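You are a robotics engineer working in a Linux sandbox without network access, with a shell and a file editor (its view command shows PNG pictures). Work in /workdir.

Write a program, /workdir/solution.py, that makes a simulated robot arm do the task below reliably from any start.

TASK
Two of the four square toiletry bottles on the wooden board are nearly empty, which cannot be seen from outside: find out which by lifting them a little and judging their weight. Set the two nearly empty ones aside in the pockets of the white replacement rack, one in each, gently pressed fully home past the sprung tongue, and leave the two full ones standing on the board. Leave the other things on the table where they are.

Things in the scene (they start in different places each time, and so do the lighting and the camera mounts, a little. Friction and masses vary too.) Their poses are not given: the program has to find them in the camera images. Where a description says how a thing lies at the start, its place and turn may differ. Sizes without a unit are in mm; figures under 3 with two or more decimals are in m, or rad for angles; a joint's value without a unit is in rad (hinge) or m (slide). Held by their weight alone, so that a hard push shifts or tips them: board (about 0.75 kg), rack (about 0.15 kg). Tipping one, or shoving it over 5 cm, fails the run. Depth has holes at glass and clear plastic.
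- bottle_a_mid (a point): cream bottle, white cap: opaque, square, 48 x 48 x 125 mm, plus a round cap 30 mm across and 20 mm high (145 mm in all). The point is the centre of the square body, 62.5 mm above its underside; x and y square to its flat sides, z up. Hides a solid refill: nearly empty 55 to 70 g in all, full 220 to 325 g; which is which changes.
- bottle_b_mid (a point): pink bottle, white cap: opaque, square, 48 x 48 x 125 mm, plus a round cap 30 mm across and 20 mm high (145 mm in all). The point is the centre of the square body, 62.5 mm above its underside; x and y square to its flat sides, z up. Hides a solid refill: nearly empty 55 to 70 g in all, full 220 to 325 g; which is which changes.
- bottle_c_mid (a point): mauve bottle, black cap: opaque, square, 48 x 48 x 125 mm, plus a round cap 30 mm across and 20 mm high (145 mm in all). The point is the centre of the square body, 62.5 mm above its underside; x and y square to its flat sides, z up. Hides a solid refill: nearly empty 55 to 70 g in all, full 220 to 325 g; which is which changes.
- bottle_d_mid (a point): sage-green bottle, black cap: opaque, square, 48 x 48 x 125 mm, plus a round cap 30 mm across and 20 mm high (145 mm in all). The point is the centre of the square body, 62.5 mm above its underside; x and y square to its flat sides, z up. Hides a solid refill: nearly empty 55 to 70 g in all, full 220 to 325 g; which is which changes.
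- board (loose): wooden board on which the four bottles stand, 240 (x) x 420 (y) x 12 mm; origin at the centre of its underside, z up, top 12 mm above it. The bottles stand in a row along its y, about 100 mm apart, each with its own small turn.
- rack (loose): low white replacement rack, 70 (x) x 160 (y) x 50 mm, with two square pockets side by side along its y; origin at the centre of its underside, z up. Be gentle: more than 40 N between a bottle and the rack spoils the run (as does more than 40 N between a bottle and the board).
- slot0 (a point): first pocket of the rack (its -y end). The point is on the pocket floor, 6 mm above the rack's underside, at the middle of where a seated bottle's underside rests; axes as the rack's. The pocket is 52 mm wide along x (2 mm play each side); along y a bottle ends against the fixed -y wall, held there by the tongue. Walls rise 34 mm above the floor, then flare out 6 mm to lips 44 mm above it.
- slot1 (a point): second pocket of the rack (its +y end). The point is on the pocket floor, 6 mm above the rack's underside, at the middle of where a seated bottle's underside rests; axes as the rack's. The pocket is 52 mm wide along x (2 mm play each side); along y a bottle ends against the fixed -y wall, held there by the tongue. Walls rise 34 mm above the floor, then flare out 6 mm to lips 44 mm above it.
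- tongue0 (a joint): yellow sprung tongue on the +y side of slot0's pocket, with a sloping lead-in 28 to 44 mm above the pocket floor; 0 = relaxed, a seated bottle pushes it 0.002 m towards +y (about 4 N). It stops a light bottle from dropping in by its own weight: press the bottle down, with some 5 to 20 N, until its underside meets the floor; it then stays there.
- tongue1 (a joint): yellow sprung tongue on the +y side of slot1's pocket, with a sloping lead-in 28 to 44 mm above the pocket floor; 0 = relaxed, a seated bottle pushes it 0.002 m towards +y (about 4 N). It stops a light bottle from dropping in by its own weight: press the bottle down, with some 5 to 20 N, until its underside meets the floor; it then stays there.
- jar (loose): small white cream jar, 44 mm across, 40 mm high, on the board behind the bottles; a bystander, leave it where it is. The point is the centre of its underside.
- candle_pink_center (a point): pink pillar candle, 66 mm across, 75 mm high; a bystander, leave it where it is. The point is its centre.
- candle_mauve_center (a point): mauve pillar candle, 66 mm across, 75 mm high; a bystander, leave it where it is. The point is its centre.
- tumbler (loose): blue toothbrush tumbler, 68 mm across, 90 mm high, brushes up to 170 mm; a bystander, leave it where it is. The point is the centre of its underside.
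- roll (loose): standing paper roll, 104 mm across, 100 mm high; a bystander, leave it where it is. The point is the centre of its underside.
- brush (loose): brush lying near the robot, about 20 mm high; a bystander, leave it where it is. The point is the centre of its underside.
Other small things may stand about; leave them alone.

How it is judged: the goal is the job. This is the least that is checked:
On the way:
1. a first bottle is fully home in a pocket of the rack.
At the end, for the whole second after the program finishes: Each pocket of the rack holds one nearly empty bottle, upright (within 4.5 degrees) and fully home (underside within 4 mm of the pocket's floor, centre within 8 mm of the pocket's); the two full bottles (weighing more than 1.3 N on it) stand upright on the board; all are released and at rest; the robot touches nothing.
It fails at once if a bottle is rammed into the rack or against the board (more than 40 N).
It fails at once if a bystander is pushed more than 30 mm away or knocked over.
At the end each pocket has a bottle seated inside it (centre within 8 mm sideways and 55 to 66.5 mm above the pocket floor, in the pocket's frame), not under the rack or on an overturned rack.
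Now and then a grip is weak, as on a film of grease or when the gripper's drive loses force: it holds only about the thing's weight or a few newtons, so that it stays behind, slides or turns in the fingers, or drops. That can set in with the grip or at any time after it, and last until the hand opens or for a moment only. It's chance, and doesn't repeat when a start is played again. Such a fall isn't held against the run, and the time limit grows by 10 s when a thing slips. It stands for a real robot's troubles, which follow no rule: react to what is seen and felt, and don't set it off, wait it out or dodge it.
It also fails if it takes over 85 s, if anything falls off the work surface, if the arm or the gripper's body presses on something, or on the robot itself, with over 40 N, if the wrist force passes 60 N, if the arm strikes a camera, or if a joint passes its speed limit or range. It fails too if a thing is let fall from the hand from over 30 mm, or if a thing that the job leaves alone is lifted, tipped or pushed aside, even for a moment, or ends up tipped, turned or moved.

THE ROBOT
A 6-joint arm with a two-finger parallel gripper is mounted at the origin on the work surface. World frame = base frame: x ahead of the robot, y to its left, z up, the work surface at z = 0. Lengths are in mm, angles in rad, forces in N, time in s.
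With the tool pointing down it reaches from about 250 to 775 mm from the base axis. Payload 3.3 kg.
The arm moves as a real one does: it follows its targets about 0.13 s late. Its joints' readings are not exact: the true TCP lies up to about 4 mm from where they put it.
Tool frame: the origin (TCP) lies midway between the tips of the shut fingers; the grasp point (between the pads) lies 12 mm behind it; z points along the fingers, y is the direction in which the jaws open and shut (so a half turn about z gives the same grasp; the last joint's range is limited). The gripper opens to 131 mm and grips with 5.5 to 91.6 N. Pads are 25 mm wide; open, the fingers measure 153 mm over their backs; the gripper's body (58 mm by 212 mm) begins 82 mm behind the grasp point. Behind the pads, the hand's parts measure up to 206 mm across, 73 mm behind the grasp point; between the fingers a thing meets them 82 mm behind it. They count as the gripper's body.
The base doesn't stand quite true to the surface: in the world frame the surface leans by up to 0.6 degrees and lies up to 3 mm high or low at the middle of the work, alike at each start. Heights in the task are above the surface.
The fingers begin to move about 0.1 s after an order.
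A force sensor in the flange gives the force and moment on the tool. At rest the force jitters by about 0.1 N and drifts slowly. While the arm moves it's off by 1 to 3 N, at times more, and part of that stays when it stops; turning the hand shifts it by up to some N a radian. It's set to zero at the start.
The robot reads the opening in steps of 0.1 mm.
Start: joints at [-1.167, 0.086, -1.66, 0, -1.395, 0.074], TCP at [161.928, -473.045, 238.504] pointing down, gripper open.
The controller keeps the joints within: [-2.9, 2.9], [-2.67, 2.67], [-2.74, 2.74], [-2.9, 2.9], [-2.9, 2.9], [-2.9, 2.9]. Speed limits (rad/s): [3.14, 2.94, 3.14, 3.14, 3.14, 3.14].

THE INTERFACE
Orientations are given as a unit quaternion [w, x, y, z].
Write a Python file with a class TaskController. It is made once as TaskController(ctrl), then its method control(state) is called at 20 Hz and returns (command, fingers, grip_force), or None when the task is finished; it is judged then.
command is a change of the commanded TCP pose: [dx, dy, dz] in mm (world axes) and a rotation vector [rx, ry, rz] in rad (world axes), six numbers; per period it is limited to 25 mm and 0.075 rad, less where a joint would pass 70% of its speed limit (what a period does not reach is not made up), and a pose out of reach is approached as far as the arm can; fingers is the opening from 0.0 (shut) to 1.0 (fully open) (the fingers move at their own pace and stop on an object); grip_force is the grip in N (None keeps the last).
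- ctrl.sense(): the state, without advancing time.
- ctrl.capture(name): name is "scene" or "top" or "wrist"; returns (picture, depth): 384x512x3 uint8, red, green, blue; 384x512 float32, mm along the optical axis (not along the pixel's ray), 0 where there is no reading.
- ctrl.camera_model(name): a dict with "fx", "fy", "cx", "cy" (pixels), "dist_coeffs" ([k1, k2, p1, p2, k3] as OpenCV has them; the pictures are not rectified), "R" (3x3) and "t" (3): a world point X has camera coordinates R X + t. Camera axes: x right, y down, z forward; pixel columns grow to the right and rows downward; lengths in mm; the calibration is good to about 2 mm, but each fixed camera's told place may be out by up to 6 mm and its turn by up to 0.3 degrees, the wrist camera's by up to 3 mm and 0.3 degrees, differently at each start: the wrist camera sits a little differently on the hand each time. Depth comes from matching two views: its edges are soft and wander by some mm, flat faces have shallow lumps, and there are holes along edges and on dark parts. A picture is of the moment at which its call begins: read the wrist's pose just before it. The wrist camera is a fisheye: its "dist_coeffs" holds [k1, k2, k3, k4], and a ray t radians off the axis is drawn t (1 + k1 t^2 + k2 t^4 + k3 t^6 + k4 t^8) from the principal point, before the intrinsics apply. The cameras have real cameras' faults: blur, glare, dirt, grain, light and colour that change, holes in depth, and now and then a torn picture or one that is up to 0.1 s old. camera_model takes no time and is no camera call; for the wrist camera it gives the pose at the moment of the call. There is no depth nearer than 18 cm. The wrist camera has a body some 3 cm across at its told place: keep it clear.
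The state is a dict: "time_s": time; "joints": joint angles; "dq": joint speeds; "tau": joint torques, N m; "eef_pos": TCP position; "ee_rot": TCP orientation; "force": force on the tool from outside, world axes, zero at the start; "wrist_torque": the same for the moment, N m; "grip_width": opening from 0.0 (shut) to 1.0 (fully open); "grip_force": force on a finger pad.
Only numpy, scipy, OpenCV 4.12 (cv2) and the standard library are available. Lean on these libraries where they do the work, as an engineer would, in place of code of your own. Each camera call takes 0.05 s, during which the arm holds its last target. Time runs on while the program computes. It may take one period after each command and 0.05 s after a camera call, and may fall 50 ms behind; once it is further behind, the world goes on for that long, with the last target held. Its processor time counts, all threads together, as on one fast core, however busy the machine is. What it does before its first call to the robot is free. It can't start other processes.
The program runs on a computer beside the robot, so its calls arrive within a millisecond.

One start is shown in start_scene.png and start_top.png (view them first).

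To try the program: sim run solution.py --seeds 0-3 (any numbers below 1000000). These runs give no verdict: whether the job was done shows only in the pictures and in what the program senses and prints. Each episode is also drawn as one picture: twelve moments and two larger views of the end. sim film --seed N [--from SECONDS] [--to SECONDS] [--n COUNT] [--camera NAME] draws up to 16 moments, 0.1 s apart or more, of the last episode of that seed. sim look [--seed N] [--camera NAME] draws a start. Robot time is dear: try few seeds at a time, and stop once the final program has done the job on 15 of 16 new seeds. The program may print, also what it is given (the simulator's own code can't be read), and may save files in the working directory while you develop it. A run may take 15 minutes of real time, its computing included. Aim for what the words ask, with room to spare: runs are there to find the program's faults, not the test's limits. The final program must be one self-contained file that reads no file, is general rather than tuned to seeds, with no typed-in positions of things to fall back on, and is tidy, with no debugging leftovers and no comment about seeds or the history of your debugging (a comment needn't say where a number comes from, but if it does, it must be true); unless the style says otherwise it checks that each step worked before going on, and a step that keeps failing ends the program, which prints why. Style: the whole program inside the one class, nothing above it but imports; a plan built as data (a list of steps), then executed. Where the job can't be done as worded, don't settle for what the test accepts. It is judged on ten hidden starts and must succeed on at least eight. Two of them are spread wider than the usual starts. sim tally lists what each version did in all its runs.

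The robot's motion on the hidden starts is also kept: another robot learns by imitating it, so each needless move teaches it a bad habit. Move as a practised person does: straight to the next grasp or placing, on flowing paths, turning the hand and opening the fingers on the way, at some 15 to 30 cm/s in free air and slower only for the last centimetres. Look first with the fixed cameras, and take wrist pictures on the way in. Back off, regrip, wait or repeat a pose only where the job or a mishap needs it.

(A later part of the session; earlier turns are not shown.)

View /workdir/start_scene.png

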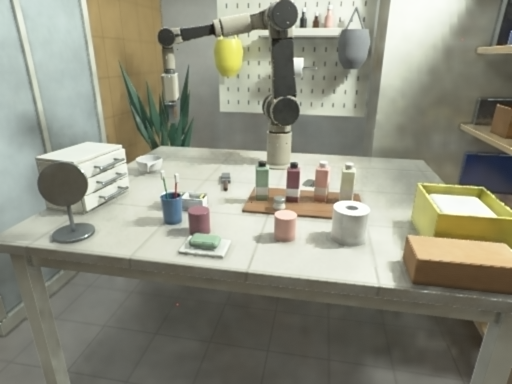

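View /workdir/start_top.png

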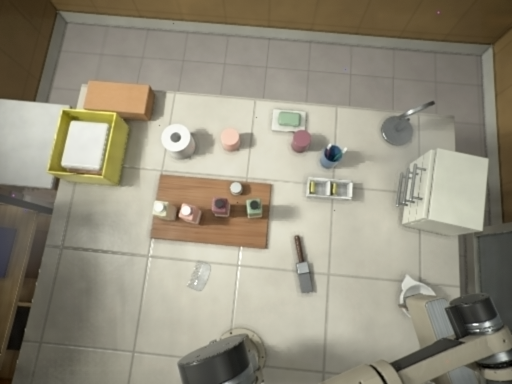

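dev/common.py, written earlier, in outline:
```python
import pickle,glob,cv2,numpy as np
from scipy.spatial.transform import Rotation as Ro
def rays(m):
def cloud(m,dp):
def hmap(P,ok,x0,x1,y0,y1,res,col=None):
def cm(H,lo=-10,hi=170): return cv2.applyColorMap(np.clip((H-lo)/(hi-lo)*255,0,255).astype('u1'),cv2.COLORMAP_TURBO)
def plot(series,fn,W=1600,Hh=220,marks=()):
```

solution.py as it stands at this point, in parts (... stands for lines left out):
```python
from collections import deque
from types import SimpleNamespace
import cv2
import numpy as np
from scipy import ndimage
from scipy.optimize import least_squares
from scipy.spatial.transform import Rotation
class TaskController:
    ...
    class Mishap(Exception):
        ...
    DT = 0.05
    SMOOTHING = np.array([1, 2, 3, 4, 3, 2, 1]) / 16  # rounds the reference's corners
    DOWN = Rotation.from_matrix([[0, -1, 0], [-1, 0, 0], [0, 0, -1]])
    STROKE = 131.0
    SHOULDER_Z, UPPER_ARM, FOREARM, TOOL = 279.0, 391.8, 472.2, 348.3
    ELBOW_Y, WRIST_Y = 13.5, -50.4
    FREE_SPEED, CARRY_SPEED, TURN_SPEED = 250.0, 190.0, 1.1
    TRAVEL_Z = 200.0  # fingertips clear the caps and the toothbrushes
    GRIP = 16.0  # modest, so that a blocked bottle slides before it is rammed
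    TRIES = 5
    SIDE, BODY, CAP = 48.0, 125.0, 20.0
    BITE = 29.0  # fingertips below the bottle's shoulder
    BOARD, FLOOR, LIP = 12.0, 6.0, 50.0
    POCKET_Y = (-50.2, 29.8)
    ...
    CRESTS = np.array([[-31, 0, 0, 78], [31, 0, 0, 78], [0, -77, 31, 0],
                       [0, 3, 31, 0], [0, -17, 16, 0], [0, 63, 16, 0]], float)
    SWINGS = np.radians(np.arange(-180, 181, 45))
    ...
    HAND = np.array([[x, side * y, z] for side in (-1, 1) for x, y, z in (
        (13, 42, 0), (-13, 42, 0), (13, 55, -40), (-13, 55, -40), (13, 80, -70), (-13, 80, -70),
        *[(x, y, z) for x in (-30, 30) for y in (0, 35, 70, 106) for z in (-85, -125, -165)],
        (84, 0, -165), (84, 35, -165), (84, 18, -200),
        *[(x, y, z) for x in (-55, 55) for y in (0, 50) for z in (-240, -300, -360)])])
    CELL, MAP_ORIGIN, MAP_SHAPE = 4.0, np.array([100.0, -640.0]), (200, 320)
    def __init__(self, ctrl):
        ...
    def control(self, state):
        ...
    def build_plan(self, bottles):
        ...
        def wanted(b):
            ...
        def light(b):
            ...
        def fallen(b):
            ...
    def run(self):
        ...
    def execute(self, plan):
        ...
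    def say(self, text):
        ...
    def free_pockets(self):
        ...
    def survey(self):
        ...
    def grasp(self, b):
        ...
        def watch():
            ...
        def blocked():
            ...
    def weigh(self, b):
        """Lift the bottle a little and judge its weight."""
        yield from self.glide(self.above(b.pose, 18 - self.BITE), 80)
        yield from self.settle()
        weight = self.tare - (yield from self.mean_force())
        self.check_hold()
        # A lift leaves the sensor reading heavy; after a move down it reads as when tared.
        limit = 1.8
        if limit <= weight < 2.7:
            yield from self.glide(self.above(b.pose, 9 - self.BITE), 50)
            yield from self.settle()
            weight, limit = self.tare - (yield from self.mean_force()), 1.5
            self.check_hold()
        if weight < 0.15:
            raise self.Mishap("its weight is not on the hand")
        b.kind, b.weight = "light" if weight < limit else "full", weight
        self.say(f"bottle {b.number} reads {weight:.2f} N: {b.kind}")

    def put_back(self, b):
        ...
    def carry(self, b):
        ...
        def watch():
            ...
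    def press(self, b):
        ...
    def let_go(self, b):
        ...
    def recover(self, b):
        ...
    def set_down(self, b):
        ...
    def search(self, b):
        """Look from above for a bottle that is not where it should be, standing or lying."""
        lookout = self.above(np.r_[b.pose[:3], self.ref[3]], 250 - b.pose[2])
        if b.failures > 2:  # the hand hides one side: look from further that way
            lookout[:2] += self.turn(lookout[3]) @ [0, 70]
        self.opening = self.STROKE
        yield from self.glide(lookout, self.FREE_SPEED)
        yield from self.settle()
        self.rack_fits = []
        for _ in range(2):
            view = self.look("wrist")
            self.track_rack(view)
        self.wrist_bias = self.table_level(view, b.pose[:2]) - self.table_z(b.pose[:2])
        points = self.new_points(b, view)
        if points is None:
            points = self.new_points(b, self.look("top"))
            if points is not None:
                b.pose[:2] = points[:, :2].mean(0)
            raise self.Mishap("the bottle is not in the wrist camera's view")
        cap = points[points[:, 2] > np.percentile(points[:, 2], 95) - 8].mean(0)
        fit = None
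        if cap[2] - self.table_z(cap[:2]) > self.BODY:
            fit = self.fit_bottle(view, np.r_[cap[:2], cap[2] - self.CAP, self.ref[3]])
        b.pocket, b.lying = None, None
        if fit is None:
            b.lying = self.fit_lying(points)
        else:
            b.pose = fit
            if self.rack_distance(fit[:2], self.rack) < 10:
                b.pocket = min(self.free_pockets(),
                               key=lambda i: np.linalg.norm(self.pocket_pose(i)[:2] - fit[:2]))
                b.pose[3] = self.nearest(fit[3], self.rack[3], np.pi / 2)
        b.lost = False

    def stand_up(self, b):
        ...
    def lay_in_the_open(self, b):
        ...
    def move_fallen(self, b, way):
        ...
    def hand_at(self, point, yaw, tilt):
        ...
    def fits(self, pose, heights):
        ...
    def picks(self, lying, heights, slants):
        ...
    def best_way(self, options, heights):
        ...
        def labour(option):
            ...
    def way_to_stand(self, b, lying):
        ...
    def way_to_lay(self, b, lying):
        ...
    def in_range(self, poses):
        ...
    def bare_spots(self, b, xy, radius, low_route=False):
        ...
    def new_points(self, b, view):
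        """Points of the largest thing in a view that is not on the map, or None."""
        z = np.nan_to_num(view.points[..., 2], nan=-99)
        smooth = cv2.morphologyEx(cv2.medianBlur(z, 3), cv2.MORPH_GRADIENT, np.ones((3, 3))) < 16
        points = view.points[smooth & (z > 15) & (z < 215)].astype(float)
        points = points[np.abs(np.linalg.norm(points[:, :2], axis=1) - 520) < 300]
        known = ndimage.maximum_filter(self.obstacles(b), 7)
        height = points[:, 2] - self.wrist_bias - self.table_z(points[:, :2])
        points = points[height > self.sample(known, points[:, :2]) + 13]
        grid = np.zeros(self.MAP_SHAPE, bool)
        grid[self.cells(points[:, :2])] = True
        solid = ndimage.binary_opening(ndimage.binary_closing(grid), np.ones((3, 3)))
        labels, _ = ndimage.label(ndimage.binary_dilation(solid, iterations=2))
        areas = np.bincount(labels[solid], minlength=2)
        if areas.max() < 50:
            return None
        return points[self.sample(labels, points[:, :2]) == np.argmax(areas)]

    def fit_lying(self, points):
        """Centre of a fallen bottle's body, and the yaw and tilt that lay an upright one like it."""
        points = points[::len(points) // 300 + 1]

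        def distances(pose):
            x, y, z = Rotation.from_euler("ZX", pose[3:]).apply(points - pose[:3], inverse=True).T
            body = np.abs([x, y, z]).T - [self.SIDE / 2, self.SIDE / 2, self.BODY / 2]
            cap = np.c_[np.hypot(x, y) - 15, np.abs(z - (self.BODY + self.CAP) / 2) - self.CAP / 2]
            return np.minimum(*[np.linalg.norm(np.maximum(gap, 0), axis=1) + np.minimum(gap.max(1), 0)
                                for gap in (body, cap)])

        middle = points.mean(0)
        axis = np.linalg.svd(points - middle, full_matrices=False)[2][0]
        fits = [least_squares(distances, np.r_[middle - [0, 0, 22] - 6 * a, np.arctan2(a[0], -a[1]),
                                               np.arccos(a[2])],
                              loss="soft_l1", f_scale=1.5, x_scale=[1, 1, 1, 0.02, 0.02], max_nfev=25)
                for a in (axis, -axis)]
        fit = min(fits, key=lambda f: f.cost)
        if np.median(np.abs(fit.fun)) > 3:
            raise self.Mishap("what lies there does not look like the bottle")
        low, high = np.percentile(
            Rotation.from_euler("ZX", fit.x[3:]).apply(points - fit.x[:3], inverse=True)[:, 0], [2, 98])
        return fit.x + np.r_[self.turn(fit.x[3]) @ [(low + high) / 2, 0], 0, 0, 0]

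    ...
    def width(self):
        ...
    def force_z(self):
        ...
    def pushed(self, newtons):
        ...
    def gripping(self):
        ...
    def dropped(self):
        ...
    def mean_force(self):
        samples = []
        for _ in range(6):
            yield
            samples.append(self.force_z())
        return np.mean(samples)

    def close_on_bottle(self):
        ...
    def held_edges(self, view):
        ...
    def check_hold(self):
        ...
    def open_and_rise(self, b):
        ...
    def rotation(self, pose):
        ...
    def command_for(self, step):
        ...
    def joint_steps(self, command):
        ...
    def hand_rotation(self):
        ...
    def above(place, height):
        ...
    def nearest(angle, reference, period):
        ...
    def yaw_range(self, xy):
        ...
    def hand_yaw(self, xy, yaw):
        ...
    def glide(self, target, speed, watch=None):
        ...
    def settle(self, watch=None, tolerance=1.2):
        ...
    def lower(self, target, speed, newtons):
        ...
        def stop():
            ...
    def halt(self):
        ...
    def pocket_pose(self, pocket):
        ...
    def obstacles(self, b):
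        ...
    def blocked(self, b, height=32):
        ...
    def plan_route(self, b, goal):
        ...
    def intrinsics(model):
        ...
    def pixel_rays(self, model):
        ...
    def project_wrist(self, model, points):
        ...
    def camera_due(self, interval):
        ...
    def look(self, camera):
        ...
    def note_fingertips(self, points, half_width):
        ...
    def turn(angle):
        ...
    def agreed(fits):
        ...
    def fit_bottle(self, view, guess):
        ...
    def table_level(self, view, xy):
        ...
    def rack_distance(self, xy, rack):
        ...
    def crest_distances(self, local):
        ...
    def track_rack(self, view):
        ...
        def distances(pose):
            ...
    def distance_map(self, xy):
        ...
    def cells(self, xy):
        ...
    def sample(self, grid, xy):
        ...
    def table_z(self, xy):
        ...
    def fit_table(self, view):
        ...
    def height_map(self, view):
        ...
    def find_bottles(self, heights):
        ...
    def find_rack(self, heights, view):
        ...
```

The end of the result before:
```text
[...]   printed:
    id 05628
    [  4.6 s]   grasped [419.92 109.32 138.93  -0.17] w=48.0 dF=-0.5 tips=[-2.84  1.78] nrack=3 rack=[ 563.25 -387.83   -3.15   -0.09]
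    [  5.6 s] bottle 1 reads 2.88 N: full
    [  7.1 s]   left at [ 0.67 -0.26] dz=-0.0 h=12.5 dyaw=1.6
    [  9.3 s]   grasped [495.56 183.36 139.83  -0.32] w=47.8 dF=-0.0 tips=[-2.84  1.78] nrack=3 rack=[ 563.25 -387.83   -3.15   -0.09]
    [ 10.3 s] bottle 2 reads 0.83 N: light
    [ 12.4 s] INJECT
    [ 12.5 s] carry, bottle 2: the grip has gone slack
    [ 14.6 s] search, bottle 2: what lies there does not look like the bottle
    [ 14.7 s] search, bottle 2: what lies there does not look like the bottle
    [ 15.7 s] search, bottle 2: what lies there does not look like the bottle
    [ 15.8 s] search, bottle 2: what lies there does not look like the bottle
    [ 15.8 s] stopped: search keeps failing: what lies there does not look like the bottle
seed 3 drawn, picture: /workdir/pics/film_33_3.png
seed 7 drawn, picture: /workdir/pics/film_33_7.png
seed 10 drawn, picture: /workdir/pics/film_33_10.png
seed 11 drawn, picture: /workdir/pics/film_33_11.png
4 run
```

```bash
cd /workdir; cat > dev/t10.py <<'E'
import sys,time;sys.path.insert(0,'.')
from common import *
from solution import TaskController as T
rows=[]
for i in sys.argv[1:]:
    log,fr=load(i)
    class C:
        f=fr[0]
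        def sense(s):return s.f[2]
        def camera_model(s,n):return next(f for f in [s.f]+fr+[(0,'scene',0,fr[0][3])] if f[1]==n)[3]
        def capture(s,n):return next(f for f in [s.f]+fr if f[1]==n)[4:]
    k=C();c=T(k);list(c.survey());S=[f for f in fr if f[0][:6]=='search' and f[1]=='wrist'];b=c.bottles[int(S[0][0][-1])-1];b.kind='light'
    for k.f in (S[1],S[-1]):
        v=c.look('wrist');c.track_rack(v);c.track_rack(v);c.wrist_bias=c.table_level(v,v.tcp[:2])-c.table_z(v.tcp[:2]);p=c.new_points(b,v);print(i,len(p),p.min(0),p.max(0))
        im=v.picture[...,::-1].copy();d=cm(np.nan_to_num(v.points[...,2],nan=-20));e=im.copy()
        for u in c.project_wrist(v.model,p).astype(int):e[u[1],u[0]]=(0,255,0)
        rows.append(np.hstack([cv2.resize(a[40:270,120:400],None,fx=1.6,fy=1.6) for a in(im,d,e)]))
cv2.imwrite('pics/d.png',np.vstack(rows))
E
python3 dev/t10.py 05628 34085
cat > dev/t11.py <<'E'
from common import *
T=[];H=[]
for f in sorted(glob.glob('data/r*.pkl')):
    log=pickle.load(open(f,'rb'))[0];tags=[l[0] for l in log];fz=np.array([l[1]['force'][2] for l in log]);op=np.array([l[3] for l in log])
    for i in np.flatnonzero((op[1:]==0)&(op[:-1]==56))+1:T.append(fz[i-9:i+3]-fz[i-1:i+3].mean())
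print(len(T),np.mean(T,0),np.std(T,0),sep='\n')
for f in sorted(glob.glob('data/r*.pkl')):
    log=pickle.load(open(f,'rb'))[0];fz=np.array([l[1]['force'][2] for l in log])
    for i in range(1,len(log)):
        if log[i][0][:5]=='carry' and log[i-1][0][:5]=='weigh':H.append(fz[i-9:i+1]-fz[i-2:i+1].mean())
print(len(H),np.mean(H,0),np.std(H,0),sep='\n')
E
python3 dev/t11.py
```

View /workdir/pics/d.png

```text
05628 456 [ 173.05 -637.92   15.07] [ 241.82 -539.27   57.25]
05628 411 [ 168.81 -638.93   15.03] [ 241.4  -546.42   57.15]
34085 536 [ 169.39 -639.88   15.07] [ 241.86 -538.07   57.8 ]
34085 643 [ 483.82 -244.76  120.96] [ 531.32 -196.31  148.31]
43
[-0.43 -0.41 -0.38 -0.29  0.01 -0.   -0.01  0.03 -0.   -0.02  0.05 -0.03]
[0.48 0.42 0.34 0.34 0.24 0.18 0.18 0.18 0.13 0.12 0.15 0.15]
19
[ 0.24  0.48  0.46  0.25  0.24  0.    0.03  0.05  0.03 -0.08]
[0.57 0.58 0.42 0.31 0.19 0.19 0.18 0.1  0.11 0.15]
```

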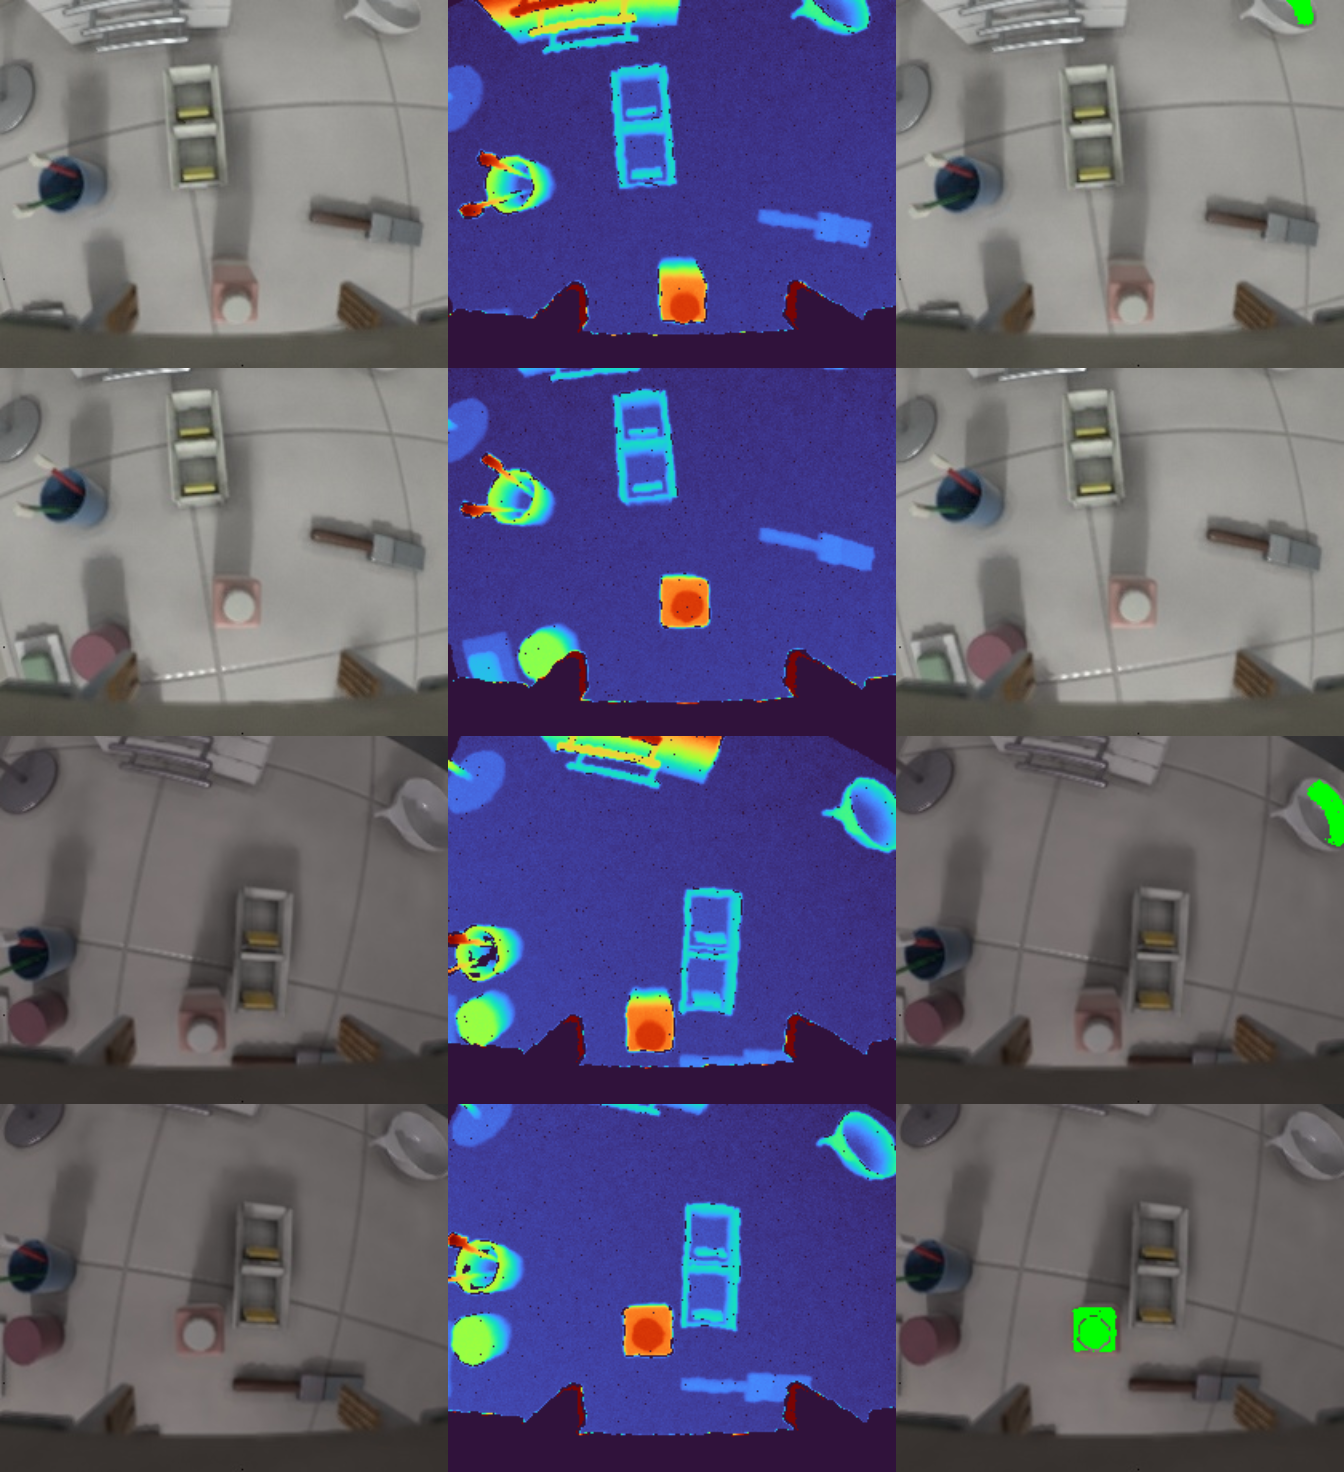

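```bash
cd /workdir; python3 - <<'E'
s=open('solution.py').read()
def rep(a,b):
    global s
    assert s.count(a)==1,(s.count(a),a); s=s.replace(a,b)
def between(a,b,new):
    global s
    assert s.count(a)==1,(s.count(a),a)
    i=s.index(a);j=s.index(b,i); s=s[:i]+new+s[j:]
between("        lookout = self.above(","        cap = points[points",'''        self.opening, self.rack_fits = self.STROKE, []
        for back in (40, 150):  # the hand hides the side away from the camera
            xy = b.pose[:2] + self.turn(self.ref[3]) @ [0, back]
            xy *= np.clip(np.linalg.norm(xy), 300, 730) / np.linalg.norm(xy)
            yaw = np.clip(self.ref[3], *self.yaw_range(xy))
            yield from self.glide(np.r_[xy, 250, yaw, 0], self.FREE_SPEED)
            yield from self.settle()
            for _ in range(2):
                view = self.look("wrist")
                self.track_rack(view)
            self.wrist_bias = self.table_level(view, xy) - self.table_z(xy)
            points = self.new_points(b, view)
            if points is not None:
                break
        else:
            raise self.Mishap("the bottle is nowhere to be seen")
''')
between('''        """Points of the largest thing''',"    def fit_lying(",'''        """Points of the largest thing near bottle b's last place that is not on the map, or None."""
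        z = np.nan_to_num(view.points[..., 2], nan=-99)
        smooth = cv2.morphologyEx(cv2.medianBlur(z, 3), cv2.MORPH_GRADIENT, np.ones((3, 3))) < 16
        points = view.points[smooth & (z > 15) & (z < 215)].astype(float)
        points = points[np.linalg.norm(points[:, :2] - b.pose[:2], axis=1) < 300]
        known = self.obstacles(b)
        known[ndimage.binary_opening(np.isnan(self.heights), np.ones((9, 9)))] = np.inf
        known = ndimage.maximum_filter(known, 7)
        height = points[:, 2] - self.wrist_bias - self.table_z(points[:, :2])
        points = points[height > self.sample(known, points[:, :2]) + 13]
        grid = np.zeros(self.MAP_SHAPE, bool)
        grid[self.cells(points[:, :2])] = True
        solid = ndimage.binary_opening(ndimage.binary_closing(grid), np.ones((3, 3)))
        labels, _ = ndimage.label(ndimage.binary_dilation(solid, iterations=2))
        areas = np.bincount(labels[solid], minlength=2)
        if areas.max() < 60:
            return None
        return points[self.sample(labels, points[:, :2]) == np.argmax(areas)]

''')
rep('''        for _ in range(6):
            yield
            samples.append(self.force_z())
        return np.mean(samples)''','''        for _ in range(8):
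            yield
            samples.append(self.force_z())
        return np.mean(samples[2:])  # the first still carry the jolt of stopping''')
rep("limit = 1.8","limit = 1.7")
rep("self.mean_force()), 1.5","self.mean_force()), 1.4")
open('solution.py','w').write(s)
E
sed -i 's/v=c.look(.wrist.);c.track/b.pose[:2]=k.f[2]["eef_pos"][:2];&/' dev/t10.py; python3 dev/t10.py 05628 34085 12912 14601 22958 60154; cat solution.py; awk 'length>104' solution.py
```

```text
05628 656 [ 529.22 -211.27   35.53] [ 573.73 -166.35  146.74]
05628 639 [ 529.06 -208.75  120.35] [ 575.74 -161.68  147.37]
34085 693 [ 482.19 -247.91   93.83] [ 529.19 -198.02  147.91]
34085 643 [ 483.82 -244.76  120.96] [ 531.32 -196.31  148.31]
12912 1860 [ 547.59 -217.34   39.38] [ 657.77 -104.04  111.42]
12912 1532 [ 554.88 -207.54   45.51] [667.88 -96.03  98.54]
14601 1474 [ 482.87 -481.81   20.71] [ 540.61 -349.69  110.  ]
14601 1325 [ 183.59 -499.18   28.04] [ 239.4  -360.25   46.95]
22958 1729 [ 479.2  -281.62   83.98] [ 546.16 -143.53  119.98]
22958 1729 [ 479.54 -281.15   83.98] [ 546.51 -143.07  119.98]
60154 1488 [ 569.96 -190.6    42.88] [ 695.59 -114.33  121.09]
60154 1488 [ 570.07 -190.33   42.88] [ 695.7  -114.06  121.09]
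from collections import deque
from types import SimpleNamespace

import cv2
import numpy as np
from scipy import ndimage
from scipy.optimize import least_squares
from scipy.spatial.transform import Rotation


class TaskController:
    """Weigh four bottles by lifting them, and press the two light ones into the rack.

    A hand pose is [x, y, z, yaw, tilt]: at yaw 0 the jaws close along world x and the
    wrist camera is on the -y side; tilt turns the hand about the jaws' axis. Steps are
    generators that move a reference pose and yield once per control period; a step
    that finds it has not worked raises Mishap. Lengths are in mm.
    """

    class Mishap(Exception):
        """A step did not work."""

    DT = 0.05
    SMOOTHING = np.array([1, 2, 3, 4, 3, 2, 1]) / 16  # rounds the reference's corners
    DOWN = Rotation.from_matrix([[0, -1, 0], [-1, 0, 0], [0, 0, -1]])
    STROKE = 131.0
    SHOULDER_Z, UPPER_ARM, FOREARM, TOOL = 279.0, 391.8, 472.2, 348.3
    ELBOW_Y, WRIST_Y = 13.5, -50.4
    FREE_SPEED, CARRY_SPEED, TURN_SPEED = 250.0, 190.0, 1.1
    TRAVEL_Z = 200.0  # fingertips clear the caps and the toothbrushes
    GRIP = 16.0  # modest, so that a blocked bottle slides before it is rammed
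    TRIES = 5

    SIDE, BODY, CAP = 48.0, 125.0, 20.0
    BITE = 29.0  # fingertips below the bottle's shoulder
    BOARD, FLOOR, LIP = 12.0, 6.0, 50.0
    POCKET_Y = (-50.2, 29.8)
    # Crests of the rack's walls and tongues: centre x, y and half extents x, y.
    CRESTS = np.array([[-31, 0, 0, 78], [31, 0, 0, 78], [0, -77, 31, 0],
                       [0, 3, 31, 0], [0, -17, 16, 0], [0, 63, 16, 0]], float)

    SWINGS = np.radians(np.arange(-180, 181, 45))
    # Points on the outside of the fingers, the hand's body, the camera and the wrist (tool frame).
    HAND = np.array([[x, side * y, z] for side in (-1, 1) for x, y, z in (
        (13, 42, 0), (-13, 42, 0), (13, 55, -40), (-13, 55, -40), (13, 80, -70), (-13, 80, -70),
        *[(x, y, z) for x in (-30, 30) for y in (0, 35, 70, 106) for z in (-85, -125, -165)],
        (84, 0, -165), (84, 35, -165), (84, 18, -200),
        *[(x, y, z) for x in (-55, 55) for y in (0, 50) for z in (-240, -300, -360)])])

    CELL, MAP_ORIGIN, MAP_SHAPE = 4.0, np.array([100.0, -640.0]), (200, 320)

    def __init__(self, ctrl):
        self.ctrl = ctrl
        self.rays = {name: self.pixel_rays(ctrl.camera_model(name))
                     for name in ("top", "scene", "wrist")}
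        self.state = ctrl.sense()
        x_axis = self.hand_rotation().apply([1, 0, 0])
        self.ref = np.r_[self.state["eef_pos"], np.arctan2(x_axis[0], -x_axis[1]), 0.0]
        self.sent = self.ref.copy()
        self.recent = deque([self.ref.copy()] * len(self.SMOOTHING), len(self.SMOOTHING))
        self.spare = 0.0  # time of the current period that a finished glide left unused
        self.clock = None
        self.opening = self.STROKE
        self.last_look = -1.0
        self.tip_offsets = []
        self.wrist_bias = 0.0  # how much higher the wrist camera sees things than the fixed one
        self.centres = np.moveaxis(np.indices(self.MAP_SHAPE), 0, -1) * self.CELL + self.MAP_ORIGIN
        self.script = self.run()

    def control(self, state):
        """Advance the plan, making up for periods that camera calls have taken."""
        self.state = state
        if self.clock is None or state["time_s"] - self.clock > 2.5 * self.DT:
            self.clock = state["time_s"]
        for _ in range(3):
            if next(self.script, "finished") == "finished":
                return None
            self.recent.append(self.ref.copy())
            self.clock += self.DT
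            if self.clock > self.state["time_s"] + self.DT / 2:
                break
        step = self.SMOOTHING @ np.array(self.recent) - self.sent
        command = self.command_for(step)
        # Keep within what one period can reach; the rest is sent in the next.
        step /= max(1.0, np.linalg.norm(command[:3]) / 24.5, np.linalg.norm(command[3:]) / 0.074,
                    np.abs(self.joint_steps(command)).max() / (1.7 * self.DT))
        command = self.command_for(step)
        self.sent = self.sent + step
        return command, self.opening / self.STROKE, self.GRIP

    # ------------------------------------------------------------------ the plan

    def build_plan(self, bottles):
        """List of (step, bottle, condition under which the step is needed)."""
        def wanted(b):
            return not b.done and self.free_pockets()

        def light(b):
            return wanted(b) and b.kind == "light"

        def fallen(b):
            return wanted(b) and b.lying is not None

        routine = [(self.search, lambda b: wanted(b) and b.lost),
                   (self.lay_in_the_open, lambda b: fallen(b) and not self.way_to_stand(b, b.lying)),
                   (self.search, lambda b: wanted(b) and b.lost),
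                   (self.stand_up, fallen),
                   (self.grasp, wanted),
                   (self.weigh, lambda b: wanted(b) and b.kind is None),
                   (self.put_back, lambda b: wanted(b) and b.kind == "full"),
                   (self.carry, lambda b: light(b) and b.pocket is None),
                   (self.press, light),
                   (self.let_go, wanted)]
        return [(step, b, needed) for b in bottles for step, needed in routine]

    def run(self):
        """Survey the table, then build the plan and execute it."""
        try:
            yield from self.survey()
            yield from self.execute(self.build_plan(self.bottles))
            if self.free_pockets():  # three read as full: the lightest of them is in doubt
                doubtful = min((b for b in self.bottles if b.kind == "full"), key=lambda b: b.weight)
                doubtful.kind, doubtful.done = None, False
                yield from self.execute(self.build_plan([doubtful]))
            if self.free_pockets():
                raise self.Mishap("fewer than two bottles weigh as nearly empty")
            self.say("done: both nearly empty bottles are home in the rack")
        except self.Mishap as why:
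            self.say(f"stopped: {why}")
        yield from self.settle()

    def execute(self, plan):
        """Do the steps that are needed, in order; a mishap restarts that bottle's steps."""
        index = 0
        while index < len(plan):
            step, bottle, needed = plan[index]
            index += 1
            try:
                if needed(bottle):
                    yield from step(bottle)
            except self.Mishap as why:
                self.say(f"{step.__name__}, bottle {bottle.number}: {why}")
                bottle.failures += 1
                yield from self.recover(bottle)
                if bottle.failures >= self.TRIES:
                    raise self.Mishap(f"{step.__name__} keeps failing: {why}")
                index = [b is bottle for _, b, _ in plan].index(True)

    def say(self, text):
        print(f"[{self.state['time_s']:5.1f} s] {text}")

    def free_pockets(self):
        taken = [b.pocket for b in self.bottles if b.done]
        return [i for i in range(2) if i not in taken]

    # ------------------------------------------------------------------ steps

    def survey(self):
        """Find the table, the bottles and the rack with the fixed cameras."""
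        views = []
        for camera in ("top", "top", "scene", "top", "scene", "top"):
            view = self.look(camera)
            self.fit_table(view)
            views = views[-1:] + [view] if camera == "scene" else [view]
            self.heights = np.fmax.reduce([self.height_map(v) for v in views])
            self.bottles = self.find_bottles(self.heights)
            self.rack = self.find_rack(self.heights, views[0])
            if len(self.bottles) == 4 and self.rack is not None:
                break
            yield
        else:
            raise self.Mishap("cannot find the four bottles and the rack")
        self.rack_fits = []
        self.bottles.sort(key=lambda b: np.linalg.norm(b.pose[:2] - self.rack[:2]))
        across = self.bottles[-1].pose[:2] - self.bottles[0].pose[:2]
        row_yaw = np.arctan2(across[1], across[0]) - np.pi / 2
        for number, b in enumerate(self.bottles, 1):
            b.number = number
            b.pose[3] = row_yaw  # jaws across the row, until the wrist camera knows better
            self.heights[self.distance_map(b.pose[:2]) < 56] = self.BOARD
        self.look("wrist")

    def grasp(self, b):
        """Come down over the bottle, correct the aim by the wrist camera, and grip it."""
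        aim = b.pose.copy()
        aim[3] = self.hand_yaw(aim[:2], aim[3])
        fits = []

        def watch():
            tcp = self.state["eef_pos"]
            if np.linalg.norm(tcp[:2] - aim[:2]) < 35 and abs(self.sent[4]) < 0.05:
                if self.agreed(fits) is None and self.camera_due(0.1):
                    view = self.look("wrist")
                    fits.append(self.fit_bottle(view, aim))
                    if b.pocket is not None:
                        self.track_rack(view)
                    if fits[-1] is not None:
                        aim[:] = fits[-1] if self.agreed(fits) is None else self.agreed(fits)
                        aim[3] = np.clip(aim[3], *self.yaw_range(aim[:2]))
            elif len(self.rack_fits) < 3 and self.camera_due(0.3):
                self.track_rack(self.look("wrist"))

        self.opening = 100.0
        hover = max(self.TRAVEL_Z - aim[2], self.CAP + 25)
        yield from self.glide(lambda: self.above(aim, hover), self.FREE_SPEED, watch)
        yield from self.glide(lambda: self.above(aim, self.CAP + 8), 110, watch)
        while self.agreed(fits) is None:
            if len(fits) >= 8:
                b.lost = True
                raise self.Mishap("the wrist camera does not find the bottle standing there")
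            watch()
            yield
        if not any(other.seen for other in self.bottles):
            for other in self.bottles:  # the fixed camera's error is common to them all
                if other is not b:
                    other.pose[:3] += aim[:3] - b.pose[:3]
            self.wrist_bias = aim[2] - b.pose[2]
        b.pose, b.seen = aim, True
        yield from self.glide(self.above(aim, self.CAP), 110)
        start = self.force_z()

        def blocked():
            if self.state["eef_pos"][2] < aim[2] - 5:
                self.opening = 64.0
            return self.force_z() - start > 8

        if (yield from self.glide(self.above(aim, -self.BITE), 110, blocked)) \
                or (yield from self.settle(blocked)):
            raise self.Mishap("the fingers met something on the way down")
        self.opening = 56.0
        self.tare = yield from self.mean_force()
        yield from self.close_on_bottle()

    def weigh(self, b):
        """Lift the bottle a little and judge its weight."""
        yield from self.glide(self.above(b.pose, 18 - self.BITE), 80)
        yield from self.settle()
        weight = self.tare - (yield from self.mean_force())
        self.check_hold()
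        # A lift leaves the sensor reading heavy; after a move down it reads as when tared.
        limit = 1.7
        if limit <= weight < 2.7:
            yield from self.glide(self.above(b.pose, 9 - self.BITE), 50)
            yield from self.settle()
            weight, limit = self.tare - (yield from self.mean_force()), 1.4
            self.check_hold()
        if weight < 0.15:
            raise self.Mishap("its weight is not on the hand")
        b.kind, b.weight = "light" if weight < limit else "full", weight
        self.say(f"bottle {b.number} reads {weight:.2f} N: {b.kind}")

    def put_back(self, b):
        """Stand a full bottle back where it was."""
        yield from self.lower(self.above(b.pose, -self.BITE), 50, 3)

    def carry(self, b):
        """Carry a light bottle, low and around whatever stands in the way, to above a pocket."""
        pocket = self.free_pockets()[0]
        planned = self.pocket_pose(pocket)
        route = self.plan_route(b, planned)

        def watch():
            if self.camera_due(0.3) or not self.gripping():
                self.track_rack(self.check_hold())

        for share, pose in zip(np.linspace(0, 1, len(route)), route):
            fix = self.pocket_pose(pocket) - planned
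            yield from self.glide(pose + share * np.r_[fix, 0], self.CARRY_SPEED, watch)
        yield from self.glide(lambda: self.above(self.pocket_pose(pocket), self.LIP + 8 - self.BITE),
                              self.CARRY_SPEED, watch)
        yield from self.settle(watch, tolerance=5)
        b.pocket, b.pose = pocket, self.pocket_pose(pocket)

    def press(self, b):
        """Press the bottle past the tongue until the pocket's floor is felt."""
        seat = self.pocket_pose(b.pocket)
        if np.linalg.norm(b.pose[:2] - seat[:2]) > 6 or abs(b.pose[3] - seat[3]) > 0.15:
            b.pocket = None
            raise self.Mishap("the bottle stands askew in the rack")
        b.pose = seat
        for height, speed in ((self.LIP - 4, 70), (33, 35), (25, 14), (6, 45), (2, 12)):
            stage = self.above(seat, height - self.BITE)
            if self.ref[2] > stage[2] and (yield from self.glide(stage, speed, lambda: self.pushed(20))):
                if self.state["eef_pos"][2] > seat[2] - self.BITE + 33:
                    b.pocket = None
                    raise self.Mishap("the bottle jams at the pocket's mouth")
                return
        drag = self.force_z() - self.tare
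        yield from self.lower(self.above(seat, -5 - self.BITE), 6, np.clip(drag + 5, 8, 15))

    def let_go(self, b):
        """Open, rise, and check on the way up that the bottle stands as it should."""
        placed = b.pose[:2].copy()
        yield from self.open_and_rise(b)
        for _ in range(4):
            view = self.look("wrist")
            fit = self.fit_bottle(view, b.pose)
            if fit is not None:
                astray = np.linalg.norm(fit[:2] - placed)
                b.pose = fit
                rest = self.BOARD if b.pocket is None else self.FLOOR
                proud = fit[2] - self.BODY - self.table_level(view, fit[:2]) - rest
< truncated lines 315-734 >
...lower than the hand is now."""
        self.ref = self.sent.copy()
        self.ref[2] = max(self.ref[2], self.state["eef_pos"][2] - 0.5)
        self.recent.extend([self.ref.copy()] * len(self.SMOOTHING))
        self.spare = 0.0

    def pocket_pose(self, pocket):
        """[x, y, z, yaw] of the shoulder of a bottle that is home in a pocket."""
        xy = self.rack[:2] + self.turn(self.rack[3]) @ [0, self.POCKET_Y[pocket]]
        return np.r_[xy, self.rack[2] + self.FLOOR + self.BODY, self.hand_yaw(xy, self.rack[3])]

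    def obstacles(self, b):
        """Height map of everything but bottle b."""
        heights = np.nan_to_num(self.heights)
        heights[self.rack_distance(self.centres, self.rack) == 0] = self.LIP
        for other in self.bottles:
            if other is not b:
                heights[self.distance_map(other.pose[:2]) < 30] = self.BODY + self.CAP + self.BOARD
        return heights

    def blocked(self, b, height=32):
        """Map of what bottle b must be carried around: things over a height, the ends of reach."""
        limit = np.where(self.rack_distance(self.centres, self.rack) < 14, self.LIP + 20, 0)
        tall = ndimage.binary_opening(self.obstacles(b) > np.maximum(limit, height), np.ones((4, 4)))
        return tall | (np.abs(self.distance_map([0, 0]) - 512) > 300)

    def plan_route(self, b, goal):
        """Hand poses along the shortest low curve that keeps the held bottle clear of things."""
        start = self.ref.copy()
        t = np.linspace(0, 1, 41)[:, None]
        bezier = np.hstack([(1 - t) ** 3, 3 * t * (1 - t) ** 2, 3 * t ** 2 * (1 - t), t ** 3])
        spokes = np.array([self.turn(angle)[0] for angle in np.radians(np.arange(0, 360, 24))])
        handles = np.vstack([[0, 0], 110 * spokes, 230 * spokes, 360 * spokes])
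        curves = bezier @ np.array([[start[:2], start[:2] + out, goal[:2] + back, goal[:2]]
                                    for out in handles for back in handles[:31]])
        steps = np.linalg.norm(np.diff(curves, axis=1), axis=2)
        cells = self.cells(curves)
        # Just above the board if there is a way round; else over low things; else over all.
        for passable, lift in ((32, 24), (60, 68), (np.inf, 180)):
            room = (ndimage.distance_transform_edt(~self.blocked(b, passable)) * self.CELL)[cells]
            cramped = room.min(1) < min(50, room[0, 0] - 6, room[0, -1] - 6)
            if not cramped.all():
                break
        cost = (steps * (1 + (np.maximum(66 - room[:, 1:], 0) / 8) ** 2)).sum(1)
        best = np.argmin(cost + 1e5 * cramped)
        curve, along = curves[best], np.r_[0, np.cumsum(steps[best])]
        at_rack = along[np.argmax(self.rack_distance(curve, self.rack) < 70)]
        cruise = max(b.pose[2], goal[2] + self.BOARD - self.FLOOR) - self.BITE + lift
        over_rack = max(cruise, goal[2] - self.BITE + self.LIP + 12)
        z = np.interp(along, [at_rack - 110, at_rack], [cruise, over_rack])
        yaw = np.clip(np.interp(along, along[[0, -1]], [start[3], goal[3]]), *self.yaw_range(curve))
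        return np.c_[curve, z, yaw, np.zeros(len(z))]

    # ------------------------------------------------------------------ cameras

    @staticmethod
    def intrinsics(model):
        matrix = np.array([[model["fx"], 0, model["cx"]], [0, model["fy"], model["cy"]], [0, 0, 1]])
        return matrix, np.asarray(model["dist_coeffs"], float)

    def pixel_rays(self, model):
        matrix, lens = self.intrinsics(model)
        pixels = np.dstack(np.meshgrid(np.arange(512.0), np.arange(384.0))).reshape(-1, 1, 2)
        undistort = cv2.fisheye.undistortPoints if len(lens) == 4 else cv2.undistortPoints
        rays = undistort(pixels, matrix, lens).reshape(384, 512, 2)
        return np.dstack([rays, np.ones((384, 512))]).astype(np.float32)

    def project_wrist(self, model, points):
        seen = (points @ model["R"].T + model["t"]).reshape(-1, 1, 3)
        return cv2.fisheye.projectPoints(seen, np.zeros(3), np.zeros(3),
                                         *self.intrinsics(model))[0][:, 0]

    def camera_due(self, interval):
        return self.state["time_s"] - self.last_look > interval - 0.01

    def look(self, camera):
        """Take a picture; its `points` are world points per pixel, NaN where there is no depth."""
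        self.state = self.ctrl.sense()
        model, tcp, hand = self.ctrl.camera_model(camera), self.state["eef_pos"], self.hand_rotation()
        self.last_look, half_width = self.state["time_s"], self.width() / 2
        picture, depth = self.ctrl.capture(camera)
        self.state = self.ctrl.sense()
        depth = np.where(depth > 0, depth, np.float32("nan"))
        origin = -model["t"] @ model["R"]
        points = cv2.transform(self.rays[camera] * depth[..., None], np.c_[model["R"].T, origin])
        if camera == "wrist":
            if half_width > 40 and abs(self.width() / 2 - half_width) < 0.2:
                self.note_fingertips(hand.apply(points[depth < 215] - tcp, inverse=True), half_width)
            if self.tip_offsets:
                points -= hand.apply(np.median(self.tip_offsets, axis=0)).astype(np.float32)
        return SimpleNamespace(picture=picture, points=points, model=model, tcp=tcp)

    def note_fingertips(self, points, half_width):
        """Where the open fingertips appear in the tool frame tells the wrist camera's offset."""
        tips = []
        for side in (-1, 1):
            tip = points[(np.abs(points - [0, side * (half_width + 3), -3]) < [20, 12, 8]).all(1)]
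            if len(tip) < 30:
                return
            tips.append([np.percentile(tip[:, 0], [3, 97]).mean(), np.median(tip[:, 1]), 0])
        self.tip_offsets.append(np.mean(tips, axis=0))

    @staticmethod
    def turn(angle):
        return np.array([[np.cos(angle), -np.sin(angle)], [np.sin(angle), np.cos(angle)]])

    @staticmethod
    def agreed(fits):
        """Mean of the newest fit and those that agree with it; None if it stands alone."""
        fits = np.array([fit for fit in fits if fit is not None][-5:]).reshape(-1, 4)
        close = fits[(np.abs(fits - fits[-1:]) < [2.5, 2.5, 2.0, 0.1]).all(1)]
        return close.mean(0) if len(close) > 1 else None

    def fit_bottle(self, view, guess):
        """[x, y, z, yaw] of the shoulder of the upright bottle near a guess, or None."""
        x, y, z = cv2.split(view.points)
        near = (np.hypot(x - guess[0], y - guess[1]) < 62) & (z > guess[2] - 30) & (z < guess[2] + 65)
        near &= np.linalg.norm(view.tcp[2] - z[..., None], axis=2) > 4
        core = z[near & (np.hypot(x - guess[0], y - guess[1]) < 34)]
        if len(core) < 150:
            return None
        levels = np.arange(guess[2] - 25, guess[2] + 45)
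        votes = [np.sum(np.abs(core - level) < 2.5) + 0.8 * np.sum(np.abs(core - level - self.CAP) < 2.5)
                 for level in levels]
        flat = core[np.abs(core - levels[np.argmax(votes)]) < 3.5]
        if len(flat) < 60:
            return None
        shoulder = np.median(flat)
        top = near & (z > shoulder - 8) & (z < shoulder + self.CAP + 5)
        solid = cv2.morphologyEx(top.astype(np.uint8), cv2.MORPH_CLOSE, np.ones((3, 3)))
        _, labels = cv2.connectedComponents(cv2.morphologyEx(solid, cv2.MORPH_OPEN, np.ones((3, 3))))
        counts = np.bincount(labels[top], minlength=2)
        outline = view.points[top & (labels == 1 + np.argmax(counts[1:]))][:, :2]
        if len(outline) < 100:
            return None
        hull = cv2.convexHull(np.ascontiguousarray(outline))[:, 0]
        edges = (np.roll(hull, 1, axis=0) - hull) @ [1, 1j]
        yaw = self.nearest(np.angle(np.sum(edges ** 4 / np.abs(edges) ** 3)) / 4, guess[3], np.pi / 2)
        low, high = np.percentile(outline @ self.turn(yaw), [1, 99], axis=0)
        if np.any(np.abs(high - low - 44.5) > 4.5):
            return None
        return np.r_[self.turn(yaw) @ (low + high) / 2, shoulder, yaw]

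    def table_level(self, view, xy):
        """Height of the table at xy, from the bare table that a wrist picture shows around it."""
        points = view.points[::3, ::3].reshape(-1, 3)
        points = points[np.linalg.norm(points[:, :2] - xy, axis=1) < 190]
        bare = self.sample(self.heights, points[:, :2]) < 5
        if bare.sum() < 50:
            return self.table_z(xy)
        offsets = points[bare, 2] - self.table_z(points[bare, :2])
        return self.table_z(xy) + np.median(offsets)

    def rack_distance(self, xy, rack):
        """Distance in plan from points to the rack's outline (0 inside it)."""
        local = (xy - rack[:2]) @ self.turn(rack[3])
        return np.linalg.norm(np.maximum(np.abs(local) - [35, 80], 0), axis=-1)

    def crest_distances(self, local):
        gaps = np.abs(local[..., None, :] - self.CRESTS[:, :2]) - self.CRESTS[:, 2:]
        return np.linalg.norm(np.maximum(gaps, 0), axis=-1)

    def track_rack(self, view):
        """Fit the rack's crests to a wrist picture, and adopt the pose when pictures agree."""
        if np.linalg.norm(view.tcp[:2] - self.rack[:2]) > 380:
            return
        table = self.table_level(view, self.rack[:2])
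        height = view.points[..., 2] - table
        beside_tall = cv2.dilate((height > self.LIP + 8).astype(np.uint8), np.ones((7, 7))) > 0
        crest = view.points[(height > self.LIP - 9) & ~beside_tall][:, :2].astype(float)
        crest = crest[self.rack_distance(crest, self.rack) < 20]
        if len(crest) < 150:
            return
        crest = crest[::len(crest) // 400 + 1]

        def distances(pose):
            return self.crest_distances((crest - pose[:2]) @ self.turn(pose[2]))

        starts = [self.rack[[0, 1, 3]] + [dx, dy, 0] for dx in (-9, 0, 9) for dy in (-14, -7, 0, 7, 14)]
        start = min(starts, key=lambda pose: np.minimum(distances(pose).min(1), 8).sum())
        fit = least_squares(lambda pose: distances(pose).min(1), start, loss="cauchy",
                            f_scale=3.5, x_scale=[1, 1, 0.02], max_nfev=12)
        support = (distances(fit.x) < 4).mean(0)
        if np.mean(fit.fun < 5) > 0.75 and support[:2].min() > 0.12 and support[2:].sum() > 0.15:
            self.rack_fits.append(np.r_[fit.x[:2], table, fit.x[2]])
            if self.agreed(self.rack_fits) is not None:
                self.rack = self.agreed(self.rack_fits)

    # ------------------------------------------------------------------ the map of the table

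    def distance_map(self, xy):
        return np.linalg.norm(self.centres - xy, axis=-1)

    def cells(self, xy):
        index = np.rint((xy - self.MAP_ORIGIN) / self.CELL).astype(int)
        return tuple(np.moveaxis(np.clip(index, 0, np.array(self.MAP_SHAPE) - 1), -1, 0))

    def sample(self, grid, xy):
        return grid[self.cells(xy)]

    def table_z(self, xy):
        return xy @ self.table[:2] + self.table[2]

    def fit_table(self, view):
        points = view.points[::3, ::3].reshape(-1, 3)
        points = points[(np.abs(points - [480, 0, 0]) < [300, 500, 30]).all(1)].astype(float)
        design = np.c_[points[:, :2], np.ones(len(points))]
        self.table = np.array([0, 0, np.median(points[:, 2])])
        for band in (10, 6, 4, 4):
            flat = np.abs(points[:, 2] - design @ self.table) < band
            self.table = np.linalg.lstsq(design[flat], points[flat, 2], rcond=None)[0]

    def height_map(self, view):
        """Heights above the table on a grid, NaN where nothing was seen; leaves out the arm."""
        points = view.points.reshape(-1, 3)
        points = points[(np.abs(points - [496, -2, 90]) < [396, 638, 120]).all(1)]
        grid = np.full(self.MAP_SHAPE, -np.inf, np.float32)
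        np.maximum.at(grid, self.cells(points[:, :2]),
                      (points[:, 2] - self.table_z(points[:, :2])).astype(np.float32))
        grid = np.where(np.isinf(grid), ndimage.grey_closing(grid, 3), grid)
        grid = ndimage.median_filter(grid, 3)
        return np.where(np.isinf(grid), np.nan, grid)

    def find_bottles(self, heights):
        """Bottle-sized things of a bottle's height that have the board around them."""
        shoulder = self.BOARD + self.BODY
        labels, count = ndimage.label(ndimage.binary_closing(heights > shoulder - 14))
        centres, found = self.centres, []
        for label in 1 + np.flatnonzero(np.bincount(labels.ravel())[1:] > 45):
            blob = labels == label
            xy, size, _ = cv2.minAreaRect(centres[blob].astype(np.float32))
            if max(size) > 72 or not shoulder - 5 < np.nanmax(heights[blob]) < shoulder + 35:
                continue
            ring = heights[np.abs(np.linalg.norm(centres - xy, axis=-1) - 55) < 12]
            if np.sum(np.abs(ring - self.BOARD) < 6) > 0.3 * np.sum(np.isfinite(ring)):
                pose = np.r_[xy, self.table_z(np.array(xy)) + shoulder, 0.0]
                found.append(SimpleNamespace(pose=pose, kind=None, pocket=None, seen=False,
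                                             lost=False, lying=None, done=False, failures=0))
        return found

    def find_rack(self, heights, view):
        """[x, y, z, yaw] of the rack's underside: matched by shape, its +y end told by the tongues."""
        tall = ndimage.binary_dilation(heights > self.LIP + 12, iterations=3)
        image = np.where(tall, 0, np.clip(np.nan_to_num(heights), -10, 40)).astype(np.float32)
        offsets = (np.moveaxis(np.indices((49, 49)), 0, -1) - 24) * self.CELL
        best = (0.0, None, None)
        for yaw in np.radians(np.arange(-90, 90, 6)):
            template = np.exp(-(self.crest_distances(offsets @ self.turn(yaw)).min(-1) / 8) ** 2)
            match = cv2.matchTemplate(image, template.astype(np.float32), cv2.TM_CCOEFF_NORMED)
            _, score, _, (column, row) = cv2.minMaxLoc(match)
            if score > best[0]:
                best = (score, self.MAP_ORIGIN + (np.array([row, column]) + 24) * self.CELL, yaw)
        score, xy, yaw = best
        if score < 0.6:
            return None
        local = (view.points[..., :2] - xy) @ self.turn(yaw)
        inside = (np.abs(local) < [20, 80]).all(-1)
        red, green, blue = view.picture[inside].astype(float).T
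        yellow = (np.minimum(red, green) - blue) / (red + green + blue + 30)
        if np.mean(local[inside][yellow >= np.percentile(yellow, 85), 1]) < 0:
            yaw += np.pi
        return np.r_[xy, self.table_z(xy), yaw]
            if self.ref[2] > stage[2] and (yield from self.glide(stage, speed, lambda: self.pushed(20))):
        return self.best_way([(pick, self.hand_at(middle + [0, 0, along], pick[3] + swing, pick[4] - lean))
                    under = self.sample(heights, np.linspace(spot - 75 * axis, spot + 95 * axis, 18)[:, :2])
        return (cv2.GaussianBlur(grey, (0, 0), 1.2) - cv2.GaussianBlur(grey, (0, 0), 3))[self.held_window]
        votes = [np.sum(np.abs(core - level) < 2.5) + 0.8 * np.sum(np.abs(core - level - self.CAP) < 2.5)
```

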